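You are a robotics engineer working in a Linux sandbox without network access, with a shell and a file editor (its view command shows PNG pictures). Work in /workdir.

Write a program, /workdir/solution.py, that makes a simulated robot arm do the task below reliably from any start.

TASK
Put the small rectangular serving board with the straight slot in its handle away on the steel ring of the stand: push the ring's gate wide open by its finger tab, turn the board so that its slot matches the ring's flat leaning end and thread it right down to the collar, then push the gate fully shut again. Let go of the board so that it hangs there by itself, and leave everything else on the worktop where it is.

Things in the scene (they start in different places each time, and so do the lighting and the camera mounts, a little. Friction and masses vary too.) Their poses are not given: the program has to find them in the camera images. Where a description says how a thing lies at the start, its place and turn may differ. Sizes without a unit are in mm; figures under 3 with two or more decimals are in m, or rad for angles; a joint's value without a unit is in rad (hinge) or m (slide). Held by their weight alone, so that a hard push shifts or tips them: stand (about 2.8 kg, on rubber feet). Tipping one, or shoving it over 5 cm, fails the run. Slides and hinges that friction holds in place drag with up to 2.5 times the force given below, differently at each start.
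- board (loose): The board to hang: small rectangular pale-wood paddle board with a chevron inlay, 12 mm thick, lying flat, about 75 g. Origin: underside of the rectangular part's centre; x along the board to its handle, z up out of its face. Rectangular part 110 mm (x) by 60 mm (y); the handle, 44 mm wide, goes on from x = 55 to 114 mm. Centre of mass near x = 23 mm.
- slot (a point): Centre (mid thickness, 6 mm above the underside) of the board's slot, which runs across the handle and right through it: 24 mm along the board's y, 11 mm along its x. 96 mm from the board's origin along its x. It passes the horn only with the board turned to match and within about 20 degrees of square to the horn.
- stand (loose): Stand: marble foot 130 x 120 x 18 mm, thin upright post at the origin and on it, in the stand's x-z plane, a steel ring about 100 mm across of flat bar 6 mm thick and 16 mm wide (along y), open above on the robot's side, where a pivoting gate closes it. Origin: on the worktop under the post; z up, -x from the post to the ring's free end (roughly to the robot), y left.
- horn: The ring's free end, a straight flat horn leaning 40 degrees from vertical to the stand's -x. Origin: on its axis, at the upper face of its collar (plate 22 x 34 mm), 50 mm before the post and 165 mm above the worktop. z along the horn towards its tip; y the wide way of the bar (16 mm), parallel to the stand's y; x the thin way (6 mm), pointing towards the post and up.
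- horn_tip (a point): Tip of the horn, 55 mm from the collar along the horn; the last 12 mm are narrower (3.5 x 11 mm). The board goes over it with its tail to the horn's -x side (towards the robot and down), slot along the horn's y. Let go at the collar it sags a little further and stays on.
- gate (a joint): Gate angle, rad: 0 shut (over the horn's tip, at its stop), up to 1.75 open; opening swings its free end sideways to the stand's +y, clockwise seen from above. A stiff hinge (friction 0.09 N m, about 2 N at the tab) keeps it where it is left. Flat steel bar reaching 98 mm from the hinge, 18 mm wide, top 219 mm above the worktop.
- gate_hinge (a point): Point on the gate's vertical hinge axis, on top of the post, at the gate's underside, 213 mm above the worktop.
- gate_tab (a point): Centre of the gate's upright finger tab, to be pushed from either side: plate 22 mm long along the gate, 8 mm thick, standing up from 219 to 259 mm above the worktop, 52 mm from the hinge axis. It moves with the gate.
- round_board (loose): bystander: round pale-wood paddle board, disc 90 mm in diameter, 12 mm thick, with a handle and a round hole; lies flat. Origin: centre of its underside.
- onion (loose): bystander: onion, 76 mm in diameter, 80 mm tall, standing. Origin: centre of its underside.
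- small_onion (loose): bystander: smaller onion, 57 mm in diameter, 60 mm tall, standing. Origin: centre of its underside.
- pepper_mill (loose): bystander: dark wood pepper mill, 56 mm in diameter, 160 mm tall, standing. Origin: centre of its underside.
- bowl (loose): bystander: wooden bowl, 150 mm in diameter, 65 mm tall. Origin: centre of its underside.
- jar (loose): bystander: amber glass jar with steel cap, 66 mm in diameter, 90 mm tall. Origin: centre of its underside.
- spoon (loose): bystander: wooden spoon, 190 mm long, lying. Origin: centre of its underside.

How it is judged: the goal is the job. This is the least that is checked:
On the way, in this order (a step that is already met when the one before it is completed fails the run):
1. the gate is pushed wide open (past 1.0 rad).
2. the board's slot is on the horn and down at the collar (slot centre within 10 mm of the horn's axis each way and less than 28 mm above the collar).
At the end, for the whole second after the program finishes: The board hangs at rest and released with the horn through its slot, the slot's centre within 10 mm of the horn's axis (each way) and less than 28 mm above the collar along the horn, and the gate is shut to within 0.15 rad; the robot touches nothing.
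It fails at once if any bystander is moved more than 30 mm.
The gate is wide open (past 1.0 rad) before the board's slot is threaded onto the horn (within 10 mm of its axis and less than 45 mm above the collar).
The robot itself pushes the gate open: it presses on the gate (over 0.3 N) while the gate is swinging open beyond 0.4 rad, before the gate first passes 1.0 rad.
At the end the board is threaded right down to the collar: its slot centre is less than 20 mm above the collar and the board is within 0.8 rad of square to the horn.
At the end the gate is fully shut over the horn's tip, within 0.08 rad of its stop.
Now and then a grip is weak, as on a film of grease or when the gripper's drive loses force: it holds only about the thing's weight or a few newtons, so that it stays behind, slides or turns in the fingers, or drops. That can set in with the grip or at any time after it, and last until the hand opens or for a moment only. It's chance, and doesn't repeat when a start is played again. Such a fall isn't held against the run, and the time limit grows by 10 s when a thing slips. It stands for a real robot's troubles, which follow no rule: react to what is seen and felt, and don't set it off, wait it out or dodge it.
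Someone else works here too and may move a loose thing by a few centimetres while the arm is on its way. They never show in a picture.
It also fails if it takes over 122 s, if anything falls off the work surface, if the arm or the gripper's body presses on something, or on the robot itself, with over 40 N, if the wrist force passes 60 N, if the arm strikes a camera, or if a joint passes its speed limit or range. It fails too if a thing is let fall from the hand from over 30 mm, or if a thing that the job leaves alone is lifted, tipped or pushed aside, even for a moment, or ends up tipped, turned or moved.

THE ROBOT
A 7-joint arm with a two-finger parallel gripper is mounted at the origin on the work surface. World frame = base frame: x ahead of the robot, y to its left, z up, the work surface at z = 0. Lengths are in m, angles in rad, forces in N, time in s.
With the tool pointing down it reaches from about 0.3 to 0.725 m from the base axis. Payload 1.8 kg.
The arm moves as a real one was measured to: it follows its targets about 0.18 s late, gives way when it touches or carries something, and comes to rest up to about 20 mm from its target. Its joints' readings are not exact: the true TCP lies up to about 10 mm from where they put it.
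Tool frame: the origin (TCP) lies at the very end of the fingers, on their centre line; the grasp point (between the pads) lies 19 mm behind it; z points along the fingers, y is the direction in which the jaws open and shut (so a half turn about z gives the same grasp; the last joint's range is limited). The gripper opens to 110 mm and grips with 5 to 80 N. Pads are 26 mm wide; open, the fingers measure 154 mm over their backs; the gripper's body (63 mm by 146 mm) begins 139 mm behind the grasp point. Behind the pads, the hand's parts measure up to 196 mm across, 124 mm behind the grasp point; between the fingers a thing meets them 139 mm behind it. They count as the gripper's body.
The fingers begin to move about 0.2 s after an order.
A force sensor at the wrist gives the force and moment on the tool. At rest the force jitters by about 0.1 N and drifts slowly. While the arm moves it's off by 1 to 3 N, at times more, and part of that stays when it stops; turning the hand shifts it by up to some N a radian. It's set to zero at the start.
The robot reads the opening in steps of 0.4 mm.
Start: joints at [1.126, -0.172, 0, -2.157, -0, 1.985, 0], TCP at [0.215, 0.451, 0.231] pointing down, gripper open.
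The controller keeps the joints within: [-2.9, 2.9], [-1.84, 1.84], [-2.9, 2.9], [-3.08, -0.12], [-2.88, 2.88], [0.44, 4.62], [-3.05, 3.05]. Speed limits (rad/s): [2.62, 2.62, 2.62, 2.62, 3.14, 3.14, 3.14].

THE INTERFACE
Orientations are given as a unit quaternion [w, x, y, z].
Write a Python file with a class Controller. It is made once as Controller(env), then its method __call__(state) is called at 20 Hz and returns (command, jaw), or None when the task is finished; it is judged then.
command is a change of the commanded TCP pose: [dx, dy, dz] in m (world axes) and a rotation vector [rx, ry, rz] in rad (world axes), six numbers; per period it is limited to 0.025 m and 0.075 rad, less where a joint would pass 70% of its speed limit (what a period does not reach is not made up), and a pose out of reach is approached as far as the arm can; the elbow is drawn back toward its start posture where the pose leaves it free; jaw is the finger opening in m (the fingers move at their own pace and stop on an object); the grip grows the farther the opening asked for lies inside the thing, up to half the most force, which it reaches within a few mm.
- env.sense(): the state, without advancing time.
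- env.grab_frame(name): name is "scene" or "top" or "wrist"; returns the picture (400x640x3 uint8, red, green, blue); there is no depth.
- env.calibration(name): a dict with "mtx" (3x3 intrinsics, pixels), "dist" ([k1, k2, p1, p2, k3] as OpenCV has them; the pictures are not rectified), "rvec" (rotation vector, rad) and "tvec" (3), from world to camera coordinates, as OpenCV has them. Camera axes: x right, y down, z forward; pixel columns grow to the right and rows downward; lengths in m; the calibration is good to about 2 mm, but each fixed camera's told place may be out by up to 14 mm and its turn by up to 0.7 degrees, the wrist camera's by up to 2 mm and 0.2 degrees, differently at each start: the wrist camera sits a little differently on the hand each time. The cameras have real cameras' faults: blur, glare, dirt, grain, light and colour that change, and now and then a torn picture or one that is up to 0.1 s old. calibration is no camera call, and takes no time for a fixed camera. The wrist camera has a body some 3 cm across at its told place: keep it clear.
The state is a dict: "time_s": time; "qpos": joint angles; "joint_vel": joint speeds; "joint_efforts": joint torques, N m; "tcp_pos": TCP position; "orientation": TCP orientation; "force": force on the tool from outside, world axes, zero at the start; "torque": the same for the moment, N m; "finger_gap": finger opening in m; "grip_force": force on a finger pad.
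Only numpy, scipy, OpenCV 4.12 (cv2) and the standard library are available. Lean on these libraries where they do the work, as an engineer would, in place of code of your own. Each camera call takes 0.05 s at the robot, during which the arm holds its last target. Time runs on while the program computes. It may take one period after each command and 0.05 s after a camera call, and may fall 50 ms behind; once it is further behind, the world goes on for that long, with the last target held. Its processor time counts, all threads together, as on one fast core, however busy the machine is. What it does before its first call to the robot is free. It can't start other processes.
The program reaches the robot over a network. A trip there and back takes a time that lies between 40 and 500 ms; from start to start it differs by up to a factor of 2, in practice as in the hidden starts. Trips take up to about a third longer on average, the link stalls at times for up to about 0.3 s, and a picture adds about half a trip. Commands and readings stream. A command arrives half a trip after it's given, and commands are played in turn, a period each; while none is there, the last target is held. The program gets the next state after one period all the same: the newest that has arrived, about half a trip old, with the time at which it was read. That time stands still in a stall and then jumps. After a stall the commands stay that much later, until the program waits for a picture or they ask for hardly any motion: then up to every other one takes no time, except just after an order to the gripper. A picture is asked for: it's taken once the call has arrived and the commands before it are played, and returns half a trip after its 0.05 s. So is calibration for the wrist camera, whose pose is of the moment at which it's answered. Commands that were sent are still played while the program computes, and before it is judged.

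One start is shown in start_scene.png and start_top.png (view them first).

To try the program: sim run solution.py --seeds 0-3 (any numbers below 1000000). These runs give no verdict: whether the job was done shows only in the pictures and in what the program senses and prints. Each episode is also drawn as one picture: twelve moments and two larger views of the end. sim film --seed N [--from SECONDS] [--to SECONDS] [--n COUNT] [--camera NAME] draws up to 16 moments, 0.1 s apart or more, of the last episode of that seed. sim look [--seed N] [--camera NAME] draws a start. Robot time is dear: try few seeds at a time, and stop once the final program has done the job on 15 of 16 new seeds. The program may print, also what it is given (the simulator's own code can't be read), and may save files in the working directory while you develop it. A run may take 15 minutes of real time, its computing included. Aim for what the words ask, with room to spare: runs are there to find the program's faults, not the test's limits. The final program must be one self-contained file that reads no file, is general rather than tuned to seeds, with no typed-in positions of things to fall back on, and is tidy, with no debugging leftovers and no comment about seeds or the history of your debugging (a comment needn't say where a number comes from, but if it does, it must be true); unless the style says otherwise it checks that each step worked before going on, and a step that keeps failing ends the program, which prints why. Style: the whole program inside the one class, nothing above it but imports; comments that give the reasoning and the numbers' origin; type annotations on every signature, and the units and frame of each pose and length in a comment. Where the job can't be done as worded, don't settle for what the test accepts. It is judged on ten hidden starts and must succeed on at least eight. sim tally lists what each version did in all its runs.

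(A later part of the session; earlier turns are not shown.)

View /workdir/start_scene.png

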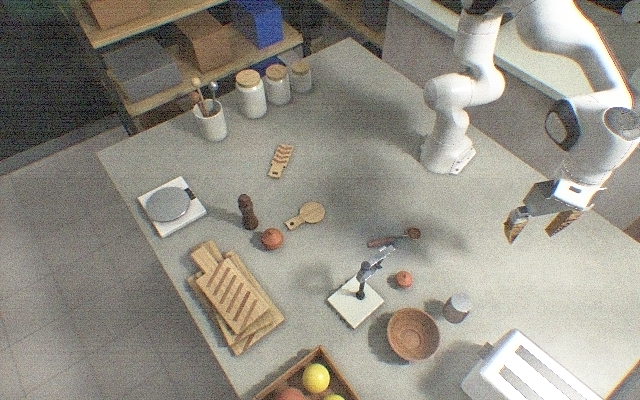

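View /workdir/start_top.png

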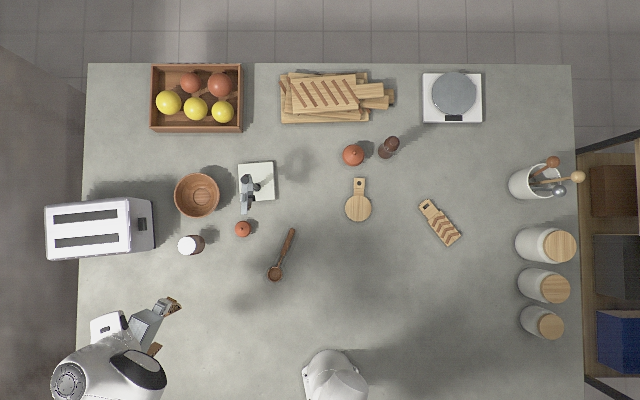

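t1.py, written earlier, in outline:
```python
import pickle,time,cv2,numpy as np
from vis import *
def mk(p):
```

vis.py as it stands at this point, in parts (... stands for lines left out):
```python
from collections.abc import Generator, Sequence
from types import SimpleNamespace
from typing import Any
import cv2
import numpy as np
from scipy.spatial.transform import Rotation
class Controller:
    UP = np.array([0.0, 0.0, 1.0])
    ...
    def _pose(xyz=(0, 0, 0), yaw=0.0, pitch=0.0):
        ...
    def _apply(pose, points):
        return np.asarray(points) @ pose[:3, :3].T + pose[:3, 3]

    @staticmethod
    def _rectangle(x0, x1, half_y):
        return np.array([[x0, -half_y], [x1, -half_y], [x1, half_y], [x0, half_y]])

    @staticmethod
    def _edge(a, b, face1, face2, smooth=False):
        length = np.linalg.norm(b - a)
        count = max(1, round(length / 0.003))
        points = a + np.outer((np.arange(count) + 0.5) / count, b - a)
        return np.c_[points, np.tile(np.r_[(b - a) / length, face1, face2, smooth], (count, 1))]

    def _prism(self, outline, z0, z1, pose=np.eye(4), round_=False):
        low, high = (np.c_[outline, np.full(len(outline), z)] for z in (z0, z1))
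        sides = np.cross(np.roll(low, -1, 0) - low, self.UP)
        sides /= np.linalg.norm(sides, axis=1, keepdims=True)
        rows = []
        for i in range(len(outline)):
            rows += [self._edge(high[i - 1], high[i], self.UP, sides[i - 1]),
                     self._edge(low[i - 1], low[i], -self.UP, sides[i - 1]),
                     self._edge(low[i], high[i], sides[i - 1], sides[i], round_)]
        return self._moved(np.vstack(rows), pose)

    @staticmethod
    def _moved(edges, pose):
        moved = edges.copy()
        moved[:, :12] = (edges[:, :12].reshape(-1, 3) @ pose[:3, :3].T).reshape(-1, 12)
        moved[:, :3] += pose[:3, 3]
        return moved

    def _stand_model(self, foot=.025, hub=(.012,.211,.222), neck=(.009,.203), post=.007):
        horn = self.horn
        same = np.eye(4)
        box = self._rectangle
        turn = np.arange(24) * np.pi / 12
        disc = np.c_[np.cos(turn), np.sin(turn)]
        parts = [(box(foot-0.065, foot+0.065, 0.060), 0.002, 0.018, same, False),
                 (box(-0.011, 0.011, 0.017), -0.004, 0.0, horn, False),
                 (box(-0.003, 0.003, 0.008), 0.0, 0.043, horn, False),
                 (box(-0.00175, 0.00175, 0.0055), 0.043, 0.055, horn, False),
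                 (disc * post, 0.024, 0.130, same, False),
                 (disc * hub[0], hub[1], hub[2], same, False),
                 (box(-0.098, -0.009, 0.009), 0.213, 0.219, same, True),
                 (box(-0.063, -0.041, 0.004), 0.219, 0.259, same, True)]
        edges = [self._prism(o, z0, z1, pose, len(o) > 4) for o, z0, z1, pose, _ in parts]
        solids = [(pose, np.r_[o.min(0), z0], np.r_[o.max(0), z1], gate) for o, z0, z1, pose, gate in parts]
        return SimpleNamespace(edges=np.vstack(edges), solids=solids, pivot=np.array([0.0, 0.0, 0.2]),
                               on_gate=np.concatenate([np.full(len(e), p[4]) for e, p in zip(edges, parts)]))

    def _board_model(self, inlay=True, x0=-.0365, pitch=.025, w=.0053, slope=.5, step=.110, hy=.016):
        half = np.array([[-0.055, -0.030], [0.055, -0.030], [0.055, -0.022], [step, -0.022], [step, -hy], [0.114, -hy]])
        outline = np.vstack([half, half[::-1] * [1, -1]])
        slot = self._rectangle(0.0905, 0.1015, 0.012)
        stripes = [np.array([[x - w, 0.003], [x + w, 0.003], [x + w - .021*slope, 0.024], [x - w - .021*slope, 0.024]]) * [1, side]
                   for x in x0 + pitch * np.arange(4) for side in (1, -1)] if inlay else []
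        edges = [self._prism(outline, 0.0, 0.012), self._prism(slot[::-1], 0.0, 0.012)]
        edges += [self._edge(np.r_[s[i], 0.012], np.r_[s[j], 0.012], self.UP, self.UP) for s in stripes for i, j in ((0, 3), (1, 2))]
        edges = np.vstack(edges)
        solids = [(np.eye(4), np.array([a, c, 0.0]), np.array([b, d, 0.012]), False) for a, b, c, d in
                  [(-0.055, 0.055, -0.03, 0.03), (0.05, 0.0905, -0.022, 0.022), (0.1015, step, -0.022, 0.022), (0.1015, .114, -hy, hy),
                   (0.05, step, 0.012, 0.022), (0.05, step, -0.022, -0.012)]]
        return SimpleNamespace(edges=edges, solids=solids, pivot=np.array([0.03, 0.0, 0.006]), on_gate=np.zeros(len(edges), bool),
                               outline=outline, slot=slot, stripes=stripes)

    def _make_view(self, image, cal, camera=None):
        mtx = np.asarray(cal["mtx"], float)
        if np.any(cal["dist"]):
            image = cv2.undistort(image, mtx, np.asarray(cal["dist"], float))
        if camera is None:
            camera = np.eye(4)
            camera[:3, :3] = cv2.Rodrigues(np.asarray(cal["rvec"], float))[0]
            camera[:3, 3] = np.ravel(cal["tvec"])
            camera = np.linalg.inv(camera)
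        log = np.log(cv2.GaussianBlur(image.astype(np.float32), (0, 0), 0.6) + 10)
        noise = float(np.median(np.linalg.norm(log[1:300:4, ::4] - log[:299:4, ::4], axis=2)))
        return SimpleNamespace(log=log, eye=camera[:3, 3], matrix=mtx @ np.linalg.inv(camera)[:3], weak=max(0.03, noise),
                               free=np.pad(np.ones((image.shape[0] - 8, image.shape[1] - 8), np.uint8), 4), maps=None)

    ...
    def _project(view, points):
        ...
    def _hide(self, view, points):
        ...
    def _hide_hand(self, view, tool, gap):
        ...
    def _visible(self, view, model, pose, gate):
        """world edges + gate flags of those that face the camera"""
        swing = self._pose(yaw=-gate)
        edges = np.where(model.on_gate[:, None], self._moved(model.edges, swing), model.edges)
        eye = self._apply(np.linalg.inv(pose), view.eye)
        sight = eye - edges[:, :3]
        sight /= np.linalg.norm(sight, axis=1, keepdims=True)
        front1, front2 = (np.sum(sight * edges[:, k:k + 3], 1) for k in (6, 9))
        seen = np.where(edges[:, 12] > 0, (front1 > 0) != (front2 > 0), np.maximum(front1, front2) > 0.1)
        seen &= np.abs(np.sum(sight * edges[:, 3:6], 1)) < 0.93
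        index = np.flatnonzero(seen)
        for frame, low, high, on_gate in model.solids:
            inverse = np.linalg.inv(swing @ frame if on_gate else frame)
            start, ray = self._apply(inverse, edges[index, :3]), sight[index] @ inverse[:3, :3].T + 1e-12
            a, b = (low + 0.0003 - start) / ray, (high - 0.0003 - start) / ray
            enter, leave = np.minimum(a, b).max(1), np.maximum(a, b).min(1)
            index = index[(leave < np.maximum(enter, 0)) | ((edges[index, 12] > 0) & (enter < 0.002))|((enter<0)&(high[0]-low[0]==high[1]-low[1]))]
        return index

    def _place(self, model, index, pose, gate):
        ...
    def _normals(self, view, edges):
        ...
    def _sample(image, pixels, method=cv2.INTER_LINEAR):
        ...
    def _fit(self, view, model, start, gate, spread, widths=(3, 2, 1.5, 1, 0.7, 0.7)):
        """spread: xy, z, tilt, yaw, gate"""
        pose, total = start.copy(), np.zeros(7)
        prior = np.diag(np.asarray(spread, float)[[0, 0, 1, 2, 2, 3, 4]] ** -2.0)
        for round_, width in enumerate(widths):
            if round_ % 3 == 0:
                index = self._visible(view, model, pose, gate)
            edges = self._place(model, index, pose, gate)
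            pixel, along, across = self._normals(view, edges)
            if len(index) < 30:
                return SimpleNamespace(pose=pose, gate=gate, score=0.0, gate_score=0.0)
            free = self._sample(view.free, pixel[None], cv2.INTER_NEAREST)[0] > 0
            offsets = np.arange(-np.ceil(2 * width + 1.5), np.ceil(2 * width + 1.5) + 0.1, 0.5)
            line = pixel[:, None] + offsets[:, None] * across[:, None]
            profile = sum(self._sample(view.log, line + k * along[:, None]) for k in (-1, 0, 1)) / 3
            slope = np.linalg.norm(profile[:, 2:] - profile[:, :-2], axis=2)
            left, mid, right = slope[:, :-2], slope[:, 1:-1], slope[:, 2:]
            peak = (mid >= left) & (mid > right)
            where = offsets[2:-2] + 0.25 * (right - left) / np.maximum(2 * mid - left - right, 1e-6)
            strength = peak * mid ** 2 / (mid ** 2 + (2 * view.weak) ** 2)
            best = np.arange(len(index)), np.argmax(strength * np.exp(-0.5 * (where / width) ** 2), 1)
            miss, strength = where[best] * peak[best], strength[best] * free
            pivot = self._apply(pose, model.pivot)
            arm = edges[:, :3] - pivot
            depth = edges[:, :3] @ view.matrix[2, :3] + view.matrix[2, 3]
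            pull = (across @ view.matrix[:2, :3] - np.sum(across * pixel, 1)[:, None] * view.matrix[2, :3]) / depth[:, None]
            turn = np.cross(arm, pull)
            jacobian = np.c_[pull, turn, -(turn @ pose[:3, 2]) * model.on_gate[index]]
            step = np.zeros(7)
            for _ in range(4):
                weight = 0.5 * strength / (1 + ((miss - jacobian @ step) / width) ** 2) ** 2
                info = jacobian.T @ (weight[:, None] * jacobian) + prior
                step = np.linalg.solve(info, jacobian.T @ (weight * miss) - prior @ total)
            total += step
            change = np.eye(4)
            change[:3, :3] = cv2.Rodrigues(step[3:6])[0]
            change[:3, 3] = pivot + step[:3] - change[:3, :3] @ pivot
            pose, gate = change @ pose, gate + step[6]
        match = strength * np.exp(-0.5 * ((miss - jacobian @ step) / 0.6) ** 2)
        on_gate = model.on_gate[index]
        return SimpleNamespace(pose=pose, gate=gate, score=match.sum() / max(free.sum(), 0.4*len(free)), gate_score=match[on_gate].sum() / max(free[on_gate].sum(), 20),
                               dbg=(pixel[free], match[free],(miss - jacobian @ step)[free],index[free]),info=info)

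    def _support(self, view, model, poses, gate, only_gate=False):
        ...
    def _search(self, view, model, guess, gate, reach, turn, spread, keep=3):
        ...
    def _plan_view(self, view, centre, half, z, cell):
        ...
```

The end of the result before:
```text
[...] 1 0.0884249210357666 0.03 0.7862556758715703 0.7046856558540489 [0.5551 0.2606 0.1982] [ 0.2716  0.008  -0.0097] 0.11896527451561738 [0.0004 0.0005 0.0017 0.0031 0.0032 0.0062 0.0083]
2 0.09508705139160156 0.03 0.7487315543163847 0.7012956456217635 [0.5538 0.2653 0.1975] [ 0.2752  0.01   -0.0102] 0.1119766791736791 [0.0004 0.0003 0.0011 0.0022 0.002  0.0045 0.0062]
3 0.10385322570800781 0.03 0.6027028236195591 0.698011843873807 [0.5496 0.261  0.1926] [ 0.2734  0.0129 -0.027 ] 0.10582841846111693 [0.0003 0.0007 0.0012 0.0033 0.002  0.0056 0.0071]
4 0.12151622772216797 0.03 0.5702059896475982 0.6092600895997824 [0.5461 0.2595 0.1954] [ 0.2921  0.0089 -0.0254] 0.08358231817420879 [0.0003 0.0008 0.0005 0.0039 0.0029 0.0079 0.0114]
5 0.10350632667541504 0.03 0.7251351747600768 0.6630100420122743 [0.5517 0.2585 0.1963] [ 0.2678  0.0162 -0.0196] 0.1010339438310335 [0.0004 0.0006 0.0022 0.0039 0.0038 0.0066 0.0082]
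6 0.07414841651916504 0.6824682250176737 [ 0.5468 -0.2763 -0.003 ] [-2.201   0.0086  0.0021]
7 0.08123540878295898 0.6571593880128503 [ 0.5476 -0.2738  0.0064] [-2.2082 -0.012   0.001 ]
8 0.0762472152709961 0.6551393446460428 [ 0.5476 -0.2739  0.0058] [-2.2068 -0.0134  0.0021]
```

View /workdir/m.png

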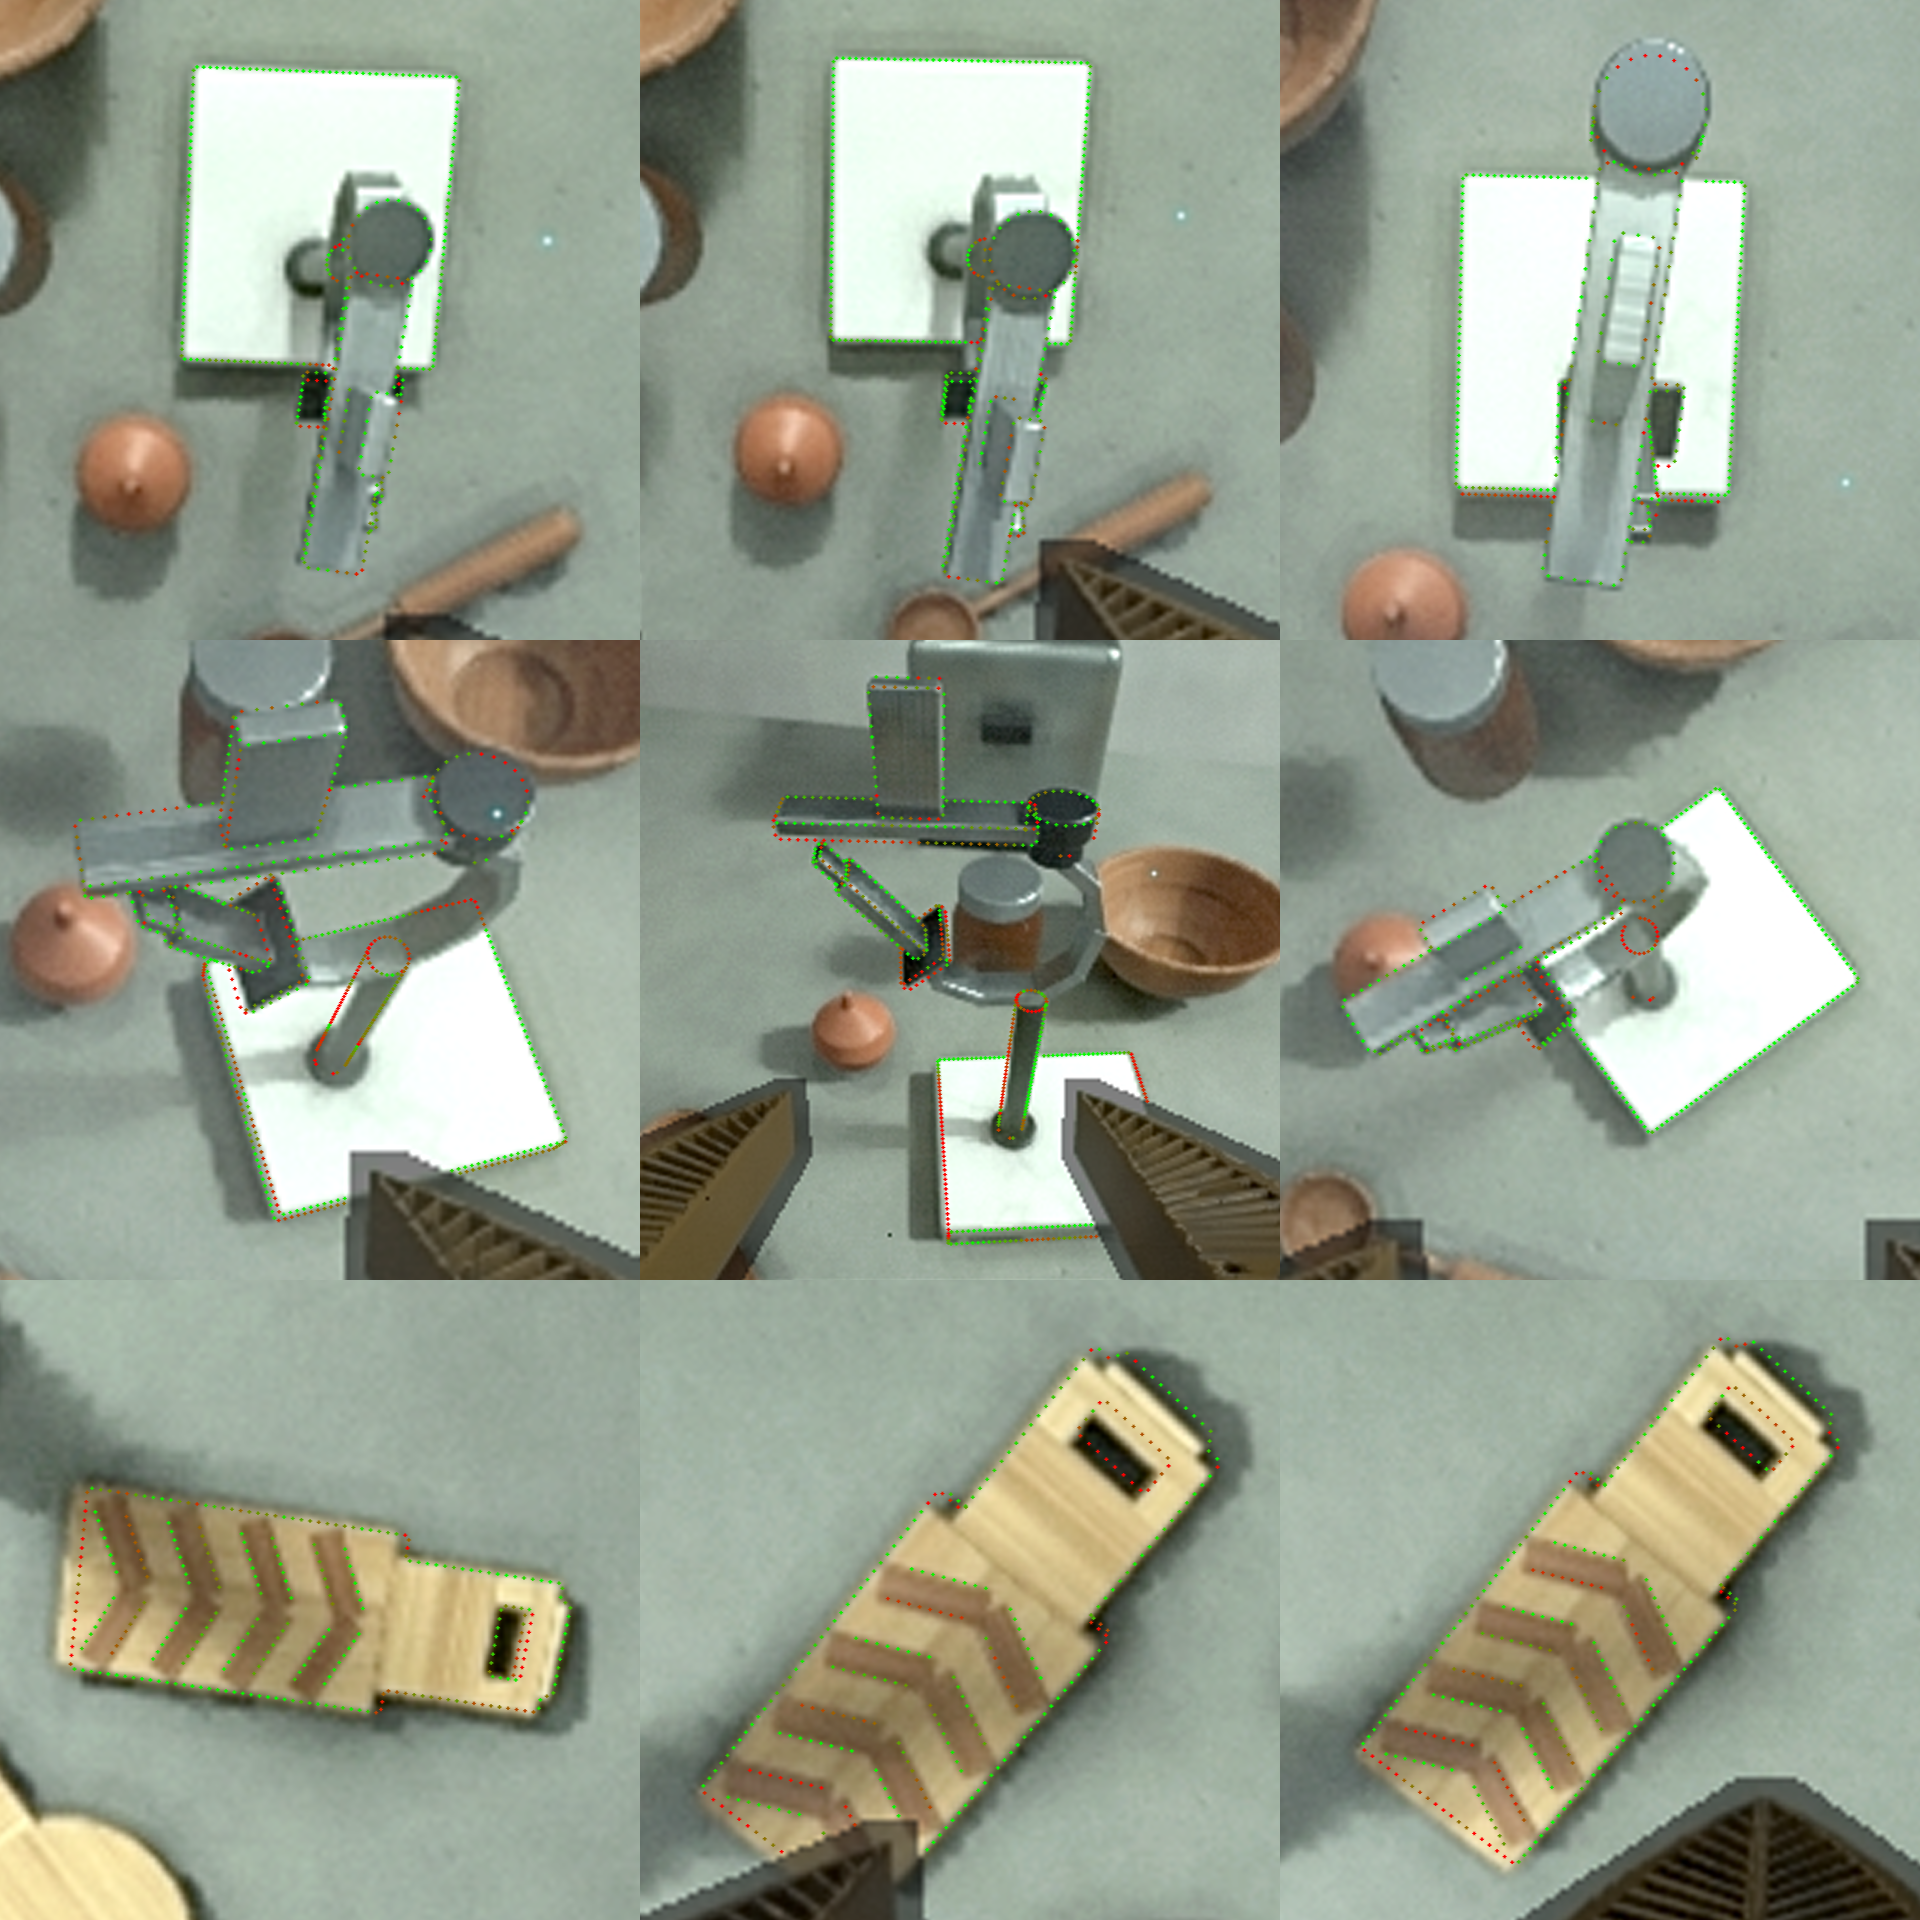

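```bash
cd /workdir; python3 - <<'E'
s=open('vis.py').read()
s=s.replace('''def _edge(a, b, face1, face2, smooth=False):''','''def _edge(a, b, face1, face2, paler, smooth=False):''')
s=s.replace("face1, face2, smooth], (count","face1, face2, paler, smooth], (count")
s=s.replace("def _prism(self, outline, z0, z1, pose=np.eye(4), round_=False):","def _prism(self, outline, z0, z1, pose=np.eye(4), round_=False, pale=False):")
s=s.replace('''self.UP, sides[i - 1]),
                     self._edge(low[i - 1], low[i], -self.UP, sides[i - 1]),
                     self._edge(low[i], high[i], sides[i - 1], sides[i], round_)]''','''self.UP, sides[i - 1], -sides[i - 1] * pale),
                     self._edge(low[i - 1], low[i], -self.UP, sides[i - 1], -sides[i - 1] * pale)]
            if not pale:
                rows.append(self._edge(low[i], high[i], sides[i - 1], sides[i], np.zeros(3), round_))''')
s=s.replace("moved[:, :12] = (edges[:, :12].reshape(-1, 3) @ pose[:3, :3].T).reshape(-1, 12)","moved[:, :15] = (edges[:, :15].reshape(-1, 3) @ pose[:3, :3].T).reshape(-1, 15)")
s=s.replace("edges[:, 12] > 0","edges[:, 15] > 0")
a=s.index("    def _stand_model"); b=s.index("    def _board_model")
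s=s[:a]+'''    def _stand_model(self, foot=.02, hubr=.012,hub1=.222,hub0=.211,ct=.003, ring=((-.047,.160),(-.045,.147),(-.031,.137),(-.013,.135),(.006,.137),(.021,.149),(.024,.170),(.017,.190),(.004,.203)),fz=.018,fg=0):
        horn = self.horn
        same = np.eye(4)
        box = self._rectangle
        turn = np.arange(24) * np.pi / 12
        disc = np.c_[np.cos(turn), np.sin(turn)]
        parts = [(box(foot-0.065-fg, foot+0.065+fg, 0.060+fg), 0.002, fz, same, False),
                 (box(-0.011, 0.011, 0.017), -ct, 0.0, horn, False),
                 (box(-0.003, 0.003, 0.008), 0.0, 0.043, horn, False),
                 (box(-0.00175, 0.00175, 0.0055), 0.043, 0.055, horn, False),
                 (disc * hubr, hub0, hub1, same, False),
                 (box(-0.098, -0.009, 0.009), 0.213, 0.219, same, True),
                 (box(-0.063, -0.041, 0.004), 0.219, 0.259, same, True)]
        edges = [self._prism(o, z0, z1, pose, len(o) > 4, i == 0) for i, (o, z0, z1, pose, _) in enumerate(parts)]
        on_gate=np.concatenate([np.full(len(e), p[4]) for e, p in zip(edges, parts)])
        parts.append((box(-.007,.007,.007),.018,.135,same,False))
        for (x0, z0), (x1, z1) in zip(ring, ring[1:]):
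            parts.append((box(-.004,.004,.009),0,np.hypot(x1-x0,z1-z0),self._pose([x0,0,z0],0,np.arctan2(x1-x0,z1-z0)),False))
        solids = [(pose, np.r_[o.min(0), z0], np.r_[o.max(0), z1], gate) for o, z0, z1, pose, gate in parts]
        return SimpleNamespace(edges=np.vstack(edges), solids=solids, pivot=np.array([0.0, 0.0, 0.2]), tint=np.ones(3)/1.7,
                               on_gate=on_gate)

'''+s[b:]
s=s.replace("[self._prism(outline, 0.0, 0.012), self._prism(slot[::-1], 0.0, 0.012)]","[self._prism(outline, 0.0, 0.012, pale=True), self._prism(slot[::-1], 0.0, 0.012, pale=True)]")
s=s.replace("self.UP, self.UP) for s in stripes for i, j in ((0, 3), (1, 2))]","self.UP, self.UP, [k,0,0]) for s in stripes for i, j,k in ((0, 3,-1), (1, 2,1))]")
s=s.replace("outline=outline, slot","tint=np.array([1,1,-.8]),outline=outline, slot")
s=s.replace("log = np.log(cv2.GaussianBlur(image.astype(np.float32), (0, 0), 0.6) + 10)","rgb = cv2.GaussianBlur(image.astype(np.float32), (0, 0), 0.6) + 10\n        log = np.log(rgb)")
s=s.replace("SimpleNamespace(log=log,","SimpleNamespace(rgb=rgb, log=log,")
s=s.replace('''self._sample(view.log, line + k * along[:, None]) for k in (-1, 0, 1)) / 3
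            slope = np.linalg.norm(profile[:, 2:] - profile[:, :-2], axis=2)''','''self._sample(view.rgb, line + k * along[:, None]) for k in (-1, 0, 1))
            change = (profile[:, 2:] - profile[:, :-2]) / profile.mean(1, keepdims=True)
            sign = np.sign(np.sum((self._project(view, edges[:, :3] + 1e-4 * edges[:, 12:15]) - pixel) * across, 1))[:, None]
            signed = edges[:, 12:15].any(1)[:, None]
            slope = np.where(signed, np.maximum(sign * (change @ model.tint), 0), np.linalg.norm(change, axis=2))''')
s=s.replace("|((edges[index, 12] > 0) & (enter < 0.002))","").replace(" | ((edges[index, 12] > 0) & (enter < 0.002))|((enter<0)&(high[0]-low[0]==high[1]-low[1]))"," | ((enter<0.001)&(high[0]-low[0]==high[1]-low[1]))")
open('vis.py','w').write(s)
E
cat > t2.py <<'E'
from t1 import *
def opt(mkm,par,views,starts,steps):
    def sc(p):
        m=mkm(**p); return np.mean([C._fit(v,m,f.pose,f.gate,(.02,.01,.02,.1,.1)).score for v,f in zip(views,starts)])
    for it in range(2):
      for k,st in steps.items():
        c=[par[k]+st*j for j in range(-4,5)]; r=[sc({**par,k:x}) for x in c]; par[k]=c[int(np.argmax(r))]; print(k,round(par[k],5),np.round(r,3))
    return par
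if __name__=='__main__':
  V=[mk(p) for p in W]
  F=[C._search(v,S,C._pose([.56,.28,0],.2),.05,.05,.25,(.02,.01,.02,.1,.1)) for v in V[:6]]
  opt(C._stand_model,dict(foot=.02,hubr=.012,hub1=.222,hub0=.211,ct=.003,fz=.018,fg=0),V[:6],F,dict(foot=.001,fg=.0003,hubr=.0005,hub1=.001,hub0=.001,ct=.0005))
  B0=C._board_model(False)
  F=[C._search(v,B0,C._pose([.55,-.23,0],-2.2),0,.05,.25,(.02,.01,.01,.1,.1)) for v in V[6:]]
  print([f.score for f in F])
  opt(C._board_model,dict(x0=-.0335, pitch=.025, w=.0053, slope=.5, step=.110, hy=.016),V[6:],F,dict(x0=.0007,pitch=.0003,w=.0003,slope=.02,step=.0005,hy=.0005))
E
python3 t2.py
```

```text
foot 0.023 [0.706 0.713 0.717 0.721 0.725 0.727 0.727 0.728 0.724]
fg -0.0009 [0.735 0.74  0.738 0.734 0.728 0.717 0.707 0.701 0.696]
hubr 0.0125 [0.719 0.727 0.732 0.737 0.74  0.742 0.733 0.724 0.719]
hub1 0.222 [0.739 0.733 0.737 0.737 0.742 0.74  0.737 0.735 0.732]
hub0 0.215 [0.741 0.74  0.741 0.742 0.742 0.742 0.742 0.744 0.744]
ct 0.003 [0.737 0.739 0.741 0.744 0.744 0.743 0.741 0.737 0.737]
foot 0.02 [0.751 0.752 0.751 0.749 0.744 0.736 0.729 0.72  0.711]
fg -0.0009 [0.719 0.734 0.743 0.75  0.752 0.748 0.741 0.731 0.72 ]
hubr 0.0125 [0.729 0.74  0.742 0.749 0.752 0.744 0.736 0.73  0.725]
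hub1 0.223 [0.747 0.743 0.748 0.75  0.752 0.752 0.748 0.745 0.742]
hub0 0.215 [0.747 0.746 0.748 0.748 0.752 0.751 0.751 0.75  0.746]
ct 0.002 [0.752 0.753 0.754 0.753 0.752 0.748 0.745 0.742 0.744]
[np.float64(0.8691055537984125), np.float64(0.8559858180560832), np.float64(0.8620435152602148)]
x0 -0.0328 [0.595 0.627 0.657 0.692 0.723 0.739 0.736 0.713 0.678]
pitch 0.0247 [0.679 0.713 0.731 0.744 0.739 0.717 0.683 0.654 0.632]
w 0.0062 [0.633 0.653 0.678 0.708 0.744 0.778 0.804 0.815 0.805]
slope 0.46 [0.814 0.822 0.825 0.822 0.815 0.802 0.788 0.767 0.745]
step 0.1105 [0.812 0.815 0.818 0.823 0.825 0.825 0.824 0.819 0.816]
hy 0.016 [0.817 0.82  0.822 0.824 0.825 0.824 0.823 0.82  0.818]
x0 -0.0321 [0.71  0.745 0.774 0.804 0.825 0.826 0.8   0.752 0.715]
pitch 0.0244 [0.745 0.813 0.842 0.851 0.826 0.772 0.714 0.673 0.645]
w 0.0062 [0.713 0.764 0.81  0.841 0.851 0.837 0.802 0.754 0.702]
slope 0.46 [0.803 0.819 0.835 0.846 0.851 0.849 0.842 0.829 0.811]
step 0.1105 [0.841 0.844 0.849 0.851 0.851 0.849 0.845 0.843 0.839]
hy 0.016 [0.843 0.846 0.848 0.85  0.851 0.85  0.848 0.847 0.845]
```

```bash
cd /workdir; sed -i 's/hubr=.012,hub1=.222,hub0=.211,ct=.003,/hubr=.0125,hub1=.2225,hub0=.213,ct=.003,/; s/fz=.018,fg=0)/fz=.018,fg=-.0008)/; s/x0=-.0365, pitch=.025, w=.0053, slope=.5, step=.110/x0=-.0318, pitch=.0243, w=.0062, slope=.46, step=.1105/' vis.py
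cat >> vis.py <<'E'

    def _matches(self, points, layers, templates, yaws, keep):
        """template peaks -> poses"""
        size = len(points)
        centre, cell = points[size // 2, size // 2], points[0, 1, 0] - points[0, 0, 0]
        found = []
        for yaw in yaws:
            warp = cv2.getRotationMatrix2D((size // 2, size // 2), np.degrees(yaw), 1.0)
            score = sum(cv2.matchTemplate(cv2.warpAffine(layer, warp, (size, size)), template, cv2.TM_CCOEFF)
                        for layer, template in zip(layers, templates))
            rows, cols = np.nonzero((score == cv2.dilate(score, np.ones((15, 15)))) & (score > 0.5 * score.max()))
            for row, col in zip(rows, cols):
                offset = (np.array([col, row]) - len(points) // 2 + np.array(templates[0].shape[::-1]) // 2) * cell
                pose = self._pose([*centre[:2], 0], yaw) @ self._pose([*offset, 0])
                if 0.28 < np.hypot(*pose[:2, 3]) < 0.78:
                    found.append((score[row, col], pose))
        found.sort(key=lambda item: -item[0])
        poses = []
        for _, pose in found:
            if len(poses) < keep and all(np.linalg.norm(pose[:3, 3] - p[:3, 3]) > 0.03 or pose[:3, 0] @ p[:3, 0] < 0.9 for p in poses):
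                poses.append(pose)
        return poses

    @staticmethod
    def _paint(half, cell, shapes):
        """template centred"""
        half = np.round(np.asarray(half) / cell).astype(int)
        image = np.zeros((2 * half[1] + 1, 2 * half[0] + 1), np.uint8)
        for polygon, value in shapes:
            cv2.fillPoly(image, [np.int32((polygon / cell + half) * 16)], value, cv2.LINE_AA, 4)
        return np.float32(image) / 255

    def _spot_board(self, view, B):
        cell = 0.004
        points, log = self._plan_view(view, (0.5, 0), 0.56, 0.012, cell)
        warm = np.clip((log[..., 0] - log[..., 2] - 0.05) / 0.25, 0, 1)
        shift = np.array([0.03, 0])
        shape = self._paint((0.097, 0.042), cell, [(B.outline - shift, 255), (B.slot - shift, 0)])
        poses = self._matches(points, [warm], [shape], np.arange(48) * np.pi / 24, 8)
        fits = [self._fit(view, B, pose @ self._pose([-0.03, 0, 0]), 0.0, (0.01, 0.003, 0.003, 0.1, 1), (1.5, 1, 0.7)) for pose in poses]
        return sorted(fits, key=lambda f: -f.score)

    def _spot_stand(self, view, S):
        cell = 0.004
        points, log = self._plan_view(view, (0.5, 0), 0.56, 0.018, cell)
        grey = cv2.GaussianBlur(log[..., 2],(0,0),.7)
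        bright = np.clip((grey - cv2.blur(grey, (61, 61))) / 0.15, -0.5, 1)
        shape = self._paint((0.077, 0.072), cell, [(self._rectangle(-0.065, 0.065, 0.06), 255)])
        poses = self._matches(points, [bright], [shape], np.arange(-8, 9) * 0.1, 5)
        fits = [self._search(view, S, pose @ self._pose([-0.02, 0, 0]), 0.05,0.009,.06, (0.01, 0.003, 0.003, 0.1, 0.1),1) for pose in poses]
        return sorted(fits, key=lambda f: -f.score)

    def _spot_mill(self, view):
        points, log = self._plan_view(view, (0.5, 0), 0.5, 0.08, 0.004)
        log = cv2.GaussianBlur(log, (0, 0), 1)
        dark = np.clip(-log[..., 0] / 0.35, 0, 1) * np.clip((log[..., 0] - log[..., 1]) / 0.15, 0, 1)
        dark = cv2.GaussianBlur(dark, (0, 0), 4) * (np.hypot(points[..., 0], points[..., 1]) < 0.85)*(points[...,0]>.25)
        pk=(dark == cv2.dilate(dark, np.ones((21, 21)))) & (dark > 0.15)
        return points[pk],dark[pk]
E
cat > t3.py <<'E'
from t1 import *
cal=[p for p in pics if p[0]=='top'][0][2]
out=[]
for i in range(47):
    im=cv2.imread(f'looks/top_{i}.png')[...,::-1].copy(); t=time.time(); v=C._make_view(im,cal)
    b=C._spot_board(v,B); t1=time.time(); s=C._spot_stand(v,S); t2=time.time();m,ms=C._spot_mill(v)
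    print(i,round(t1-t,2),round(t2-t1,2),np.round([f.score for f in b[:4]],2),np.round([f.score for f in s[:3]],2),b[0].pose[:2,3],s[0].pose[:2,3],round(np.hypot(*s[0].pose[:2,3]),3),round(s[0].gate,2),np.sort(ms)[::-1].round(2))
    o=im[...,::-1].copy()
    for f in (b[0],s[0]):
        for p in f.dbg[0][::2]: cv2.circle(o,tuple(np.int32(p.round())),0,(0,255,0))
    for p,q in zip(C._project(v,m),ms): cv2.circle(o,tuple(np.int32(p)),int(q*15),(255,0,255))
    out.append(o[120:300,190:490])
out.append(out[0])
cv2.imwrite('m.png',np.vstack([np.hstack(out[i:i+6]) for i in range(0,48,6)]))
E
python3 t3.py
```

View /workdir/m.png

```text
0 0.16 0.19 [0.75 0.25 0.17 0.15] [0.61 0.26 0.2 ] [ 0.4828 -0.3788] [0.634  0.2506] 0.682 0.07 [0.92 0.74 0.72 0.5  0.36 0.35 0.35 0.25]
1 0.15 0.16 [0.79 0.28 0.18 0.17] [0.75 0.27 0.15] [ 0.5561 -0.2176] [0.5371 0.2855] 0.608 0.08 [0.79 0.62 0.62 0.56 0.45 0.39 0.35 0.27 0.26 0.17]
2 0.15 0.17 [0.74 0.26 0.2  0.19] [0.65 0.29 0.18] [ 0.4791 -0.24  ] [0.5005 0.0357] 0.502 0.01 [0.95 0.67 0.47 0.36 0.3  0.28 0.25 0.25 0.18 0.17]
3 0.15 0.17 [0.88 0.28 0.18 0.18] [0.65 0.24 0.23] [ 0.5632 -0.2883] [0.5131 0.1886] 0.547 0.15 [0.95 0.66 0.41 0.31 0.29 0.28 0.27 0.19 0.18]
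4 0.14 0.18 [0.83 0.26 0.18 0.17] [0.2  0.18 0.13] [ 0.5026 -0.203 ] [0.2921 0.4965] 0.576 0.03 [0.91 0.58 0.48 0.43 0.39 0.36 0.19 0.17 0.16]
5 0.14 0.16 [0.89 0.27 0.2  0.18] [0.66 0.17 0.16] [ 0.5481 -0.0913] [0.5845 0.0848] 0.591 -0.01 [0.69 0.69 0.29 0.28 0.28 0.25 0.24 0.22 0.16]
6 0.14 0.17 [0.74 0.24 0.15 0.15] [0.7  0.2  0.18] [ 0.4862 -0.0019] [0.4976 0.1948] 0.534 0.05 [0.87 0.47 0.32 0.25 0.21 0.18 0.17 0.16]
7 0.14 0.16 [0.86 0.27 0.17 0.16] [0.8  0.22 0.2 ] [ 0.4219 -0.2903] [0.5241 0.1619] 0.549 0.03 [0.93 0.78 0.36 0.29 0.22 0.22 0.19]
8 0.14 0.16 [0.89 0.27 0.19 0.19] [0.6  0.26 0.24] [ 0.5297 -0.1231] [0.618  0.2477] 0.666 0.03 [0.92 0.69 0.27 0.26 0.26 0.25]
9 0.14 0.16 [0.77 0.26 0.19 0.19] [0.31 0.26 0.22] [ 0.4602 -0.0587] [0.6844 0.3082] 0.751 -0.09 [0.71 0.67 0.54 0.4  0.29 0.27 0.24 0.24 0.21 0.19]
10 0.13 0.17 [0.8  0.26 0.17 0.17] [0.56 0.22 0.2 ] [ 0.5092 -0.2664] [0.6517 0.161 ] 0.671 -0.01 [0.67 0.63 0.29 0.22 0.22]
11 0.13 0.17 [0.77 0.26 0.15 0.14] [0.78 0.34 0.14] [ 0.5841 -0.0226] [0.5715 0.1858] 0.601 0.06 [0.5  0.49 0.21 0.16]
12 0.14 0.15 [0.74 0.23 0.19 0.17] [0.61 0.38 0.27] [ 0.6592 -0.2168] [0.5023 0.3188] 0.595 -0.01 [0.97 0.75 0.74 0.66 0.65 0.49 0.4  0.38 0.34 0.33 0.33]
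13 0.14 0.16 [0.75 0.25 0.16 0.16] [0.63 0.2  0.16] [ 0.5922 -0.2349] [0.6619 0.2332] 0.702 0.05 [0.6  0.37 0.31 0.26 0.23 0.2  0.19]
14 0.14 0.16 [0.81 0.28 0.2  0.16] [0.23 0.22 0.21] [ 0.5899 -0.1557] [0.5238 0.4914] 0.718 0.1 [0.96 0.59 0.53 0.34 0.33 0.3  0.29]
15 0.14 0.16 [0.74 0.25 0.16 0.16] [0.74 0.25 0.15] [ 0.5065 -0.2649] [0.6314 0.2909] 0.695 0.04 [0.81 0.73 0.36 0.34 0.32 0.26 0.25 0.25 0.21 0.17]
16 0.14 0.15 [0.77 0.25 0.18 0.17] [0.68 0.31 0.27] [ 0.5021 -0.2359] [0.6459 0.096 ] 0.653 -0.0 [0.87 0.7  0.67 0.5  0.36 0.36 0.33 0.3  0.26 0.19]
17 0.14 0.16 [0.89 0.24 0.2  0.18] [0.64 0.23 0.2 ] [ 0.4131 -0.164 ] [0.6714 0.1485] 0.688 0.04 [0.97 0.6  0.39 0.39 0.29 0.16 0.16]
18 0.14 0.15 [0.7  0.24 0.19 0.17] [0.72 0.19 0.17] [ 0.6532 -0.1495] [0.5251 0.0558] 0.528 0.03 [0.85 0.7  0.51 0.45 0.44 0.3  0.3  0.27 0.26 0.21 0.18 0.18]
19 0.14 0.16 [0.81 0.24 0.17 0.17] [0.63 0.25 0.21] [ 0.538  -0.0829] [0.6054 0.1395] 0.621 -0.01 [0.6  0.2  0.19 0.18 0.17]
20 0.14 0.17 [0.77 0.24 0.2  0.16] [0.58 0.21 0.15] [ 0.4859 -0.1709] [0.5734 0.1874] 0.603 -0.04 [0.94 0.53 0.47 0.44 0.24 0.16]
21 0.14 0.16 [0.75 0.26 0.18 0.16] [0.57 0.2  0.12] [ 0.5589 -0.1043] [0.5703 0.2232] 0.612 0.02 [0.82 0.38 0.34 0.26 0.25 0.23]
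22 0.14 0.17 [0.85 0.24 0.19 0.16] [0.66 0.22 0.17] [ 0.6251 -0.0577] [0.54   0.1527] 0.561 0.03 [0.76 0.67 0.54 0.33 0.23 0.21 0.2 ]
23 0.14 0.17 [0.73 0.27 0.16 0.16] [0.63 0.19 0.17] [ 0.6454 -0.261 ] [0.6215 0.0774] 0.626 0.03 [0.93 0.63 0.46 0.28 0.25 0.2  0.15]
24 0.15 0.16 [0.82 0.26 0.19 0.16] [0.77 0.36 0.2 ] [ 0.5493 -0.3834] [0.676  0.0772] 0.68 0.04 [0.89 0.78 0.49 0.35 0.24 0.22 0.19 0.18]
25 0.14 0.15 [0.75 0.25 0.18 0.18] [0.68 0.44 0.29] [ 0.5587 -0.3644] [0.7102 0.0924] 0.716 0.11 [0.93 0.73 0.42 0.38 0.38 0.3  0.29 0.26 0.26 0.19 0.19]
26 0.14 0.16 [0.8  0.23 0.19 0.17] [0.64 0.22 0.15] [ 0.5061 -0.0572] [0.5667 0.1754] 0.593 0.01 [0.66 0.5  0.26 0.26 0.24 0.24 0.16]
27 0.14 0.16 [0.76 0.26 0.18 0.17] [0.73 0.22 0.21] [ 0.5928 -0.1899] [0.5735 0.0349] 0.575 0.06 [0.73 0.54 0.38 0.27 0.17]
28 0.14 0.16 [0.82 0.28 0.17 0.15] [0.78 0.19 0.18] [ 0.4664 -0.1955] [0.5606 0.1939] 0.593 0.1 [0.72 0.48 0.44 0.28 0.25 0.16 0.15]
29 0.14 0.16 [0.83 0.26 0.18 0.16] [0.73 0.25 0.23] [ 0.5373 -0.214 ] [0.5014 0.0278] 0.502 0.1 [0.85 0.69 0.4  0.28 0.26 0.26 0.2  0.2  0.18]
30 0.14 0.17 [0.82 0.21 0.17 0.17] [0.79 0.25 0.23] [ 0.5195 -0.1793] [0.5215 0.2585] 0.582 0.04 [0.67 0.55 0.52 0.43 0.4  0.36 0.3  0.22 0.2  0.19]
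31 0.14 0.16 [0.81 0.28 0.21 0.19] [0.64 0.27 0.24] [ 0.4626 -0.1865] [0.5699 0.0901] 0.577 0.01 [0.8  0.64 0.4  0.26 0.23 0.22 0.22 0.18]
32 0.13 0.16 [0.78 0.26 0.17 0.15] [0.63 0.23 0.12] [ 0.6605 -0.1394] [0.5494 0.1758] 0.577 0.07 [0.44 0.27 0.23 0.16]
33 0.14 0.17 [0.8  0.28 0.16 0.16] [0.67 0.23 0.19] [ 0.517  -0.2917] [0.6867 0.0491] 0.688 0.14 [0.91 0.72 0.66 0.52 0.34 0.3  0.18]
34 0.14 0.16 [0.79 0.26 0.18 0.17] [0.71 0.26 0.2 ] [ 0.5632 -0.1396] [0.653  0.2048] 0.684 0.0 [0.73 0.54 0.24 0.2  0.19 0.17]
35 0.15 0.16 [0.66 0.28 0.19 0.19] [0.71 0.21 0.2 ] [ 0.4928 -0.2332] [0.6073 0.233 ] 0.65 0.11 [0.74 0.44 0.31 0.3  0.27 0.22 0.21]
36 0.14 0.16 [0.77 0.26 0.17 0.16] [0.53 0.21 0.17] [ 0.493  -0.3385] [0.6555 0.1236] 0.667 0.05 [0.64 0.43 0.38 0.33 0.24 0.22 0.21 0.21]
37 0.14 0.16 [0.84 0.25 0.17 0.16] [0.78 0.38 0.13] [ 0.3768 -0.3925] [0.6789 0.045 ] 0.68 0.14 [0.94 0.76 0.49 0.45 0.43 0.22 0.18]
38 0.14 0.16 [0.75 0.29 0.17 0.17] [0.69 0.24 0.22] [ 0.6612 -0.2174] [0.5338 0.0487] 0.536 0.0 [0.79 0.66 0.44 0.37 0.34 0.3  0.3  0.27 0.26 0.18 0.17]
39 0.15 0.17 [0.18 0.18 0.17 0.15] [0.66 0.2  0.19] [0.668  0.4207] [0.5321 0.2838] 0.603 0.08 [0.65 0.28 0.28 0.25 0.22 0.16 0.16]
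40 0.14 0.17 [0.85 0.25 0.16 0.14] [0.18 0.16 0.15] [ 0.5258 -0.1197] [0.4836 0.4333] 0.649 -0.07 [0.91 0.78 0.51 0.47 0.41 0.41 0.28 0.25 0.25 0.2 ]
41 0.14 0.17 [0.86 0.22 0.17 0.16] [0.71 0.15 0.12] [0.6156 0.0176] [0.6139 0.2969] 0.682 0.14 [0.46 0.16]
42 0.14 0.17 [0.78 0.26 0.17 0.16] [0.5  0.2  0.18] [ 0.5528 -0.3227] [0.5425 0.2384] 0.593 0.09 [0.98 0.63 0.52 0.52 0.51 0.42 0.38 0.2  0.19]
43 0.14 0.18 [0.8  0.27 0.17 0.16] [0.7 0.4 0.3] [ 0.4584 -0.3215] [ 0.5502 -0.0162] 0.55 0.09 [0.68 0.65 0.59 0.44 0.28 0.27 0.21 0.16]
44 0.15 0.16 [0.89 0.25 0.18 0.17] [0.69 0.2  0.16] [ 0.5044 -0.1781] [0.5943 0.1816] 0.621 0.13 [0.62 0.26 0.25 0.25 0.18]
45 0.13 0.17 [0.8  0.27 0.17 0.16] [0.74 0.23 0.17] [ 0.4963 -0.2228] [0.6848 0.1957] 0.712 0.03 [0.87 0.62 0.27 0.25 0.23 0.19 0.19 0.16]
46 0.14 0.18 [0.87 0.27 0.19 0.19] [0.65 0.21 0.2 ] [ 0.525  -0.1675] [0.663  0.1004] 0.671 -0.01 [0.99 0.52 0.42 0.32 0.31 0.21 0.16]
/workdir/vis.py:170: RuntimeWarning: invalid value encountered in divide
  change = (profile[:, 2:] - profile[:, :-2]) / profile.mean(1, keepdims=True)
```

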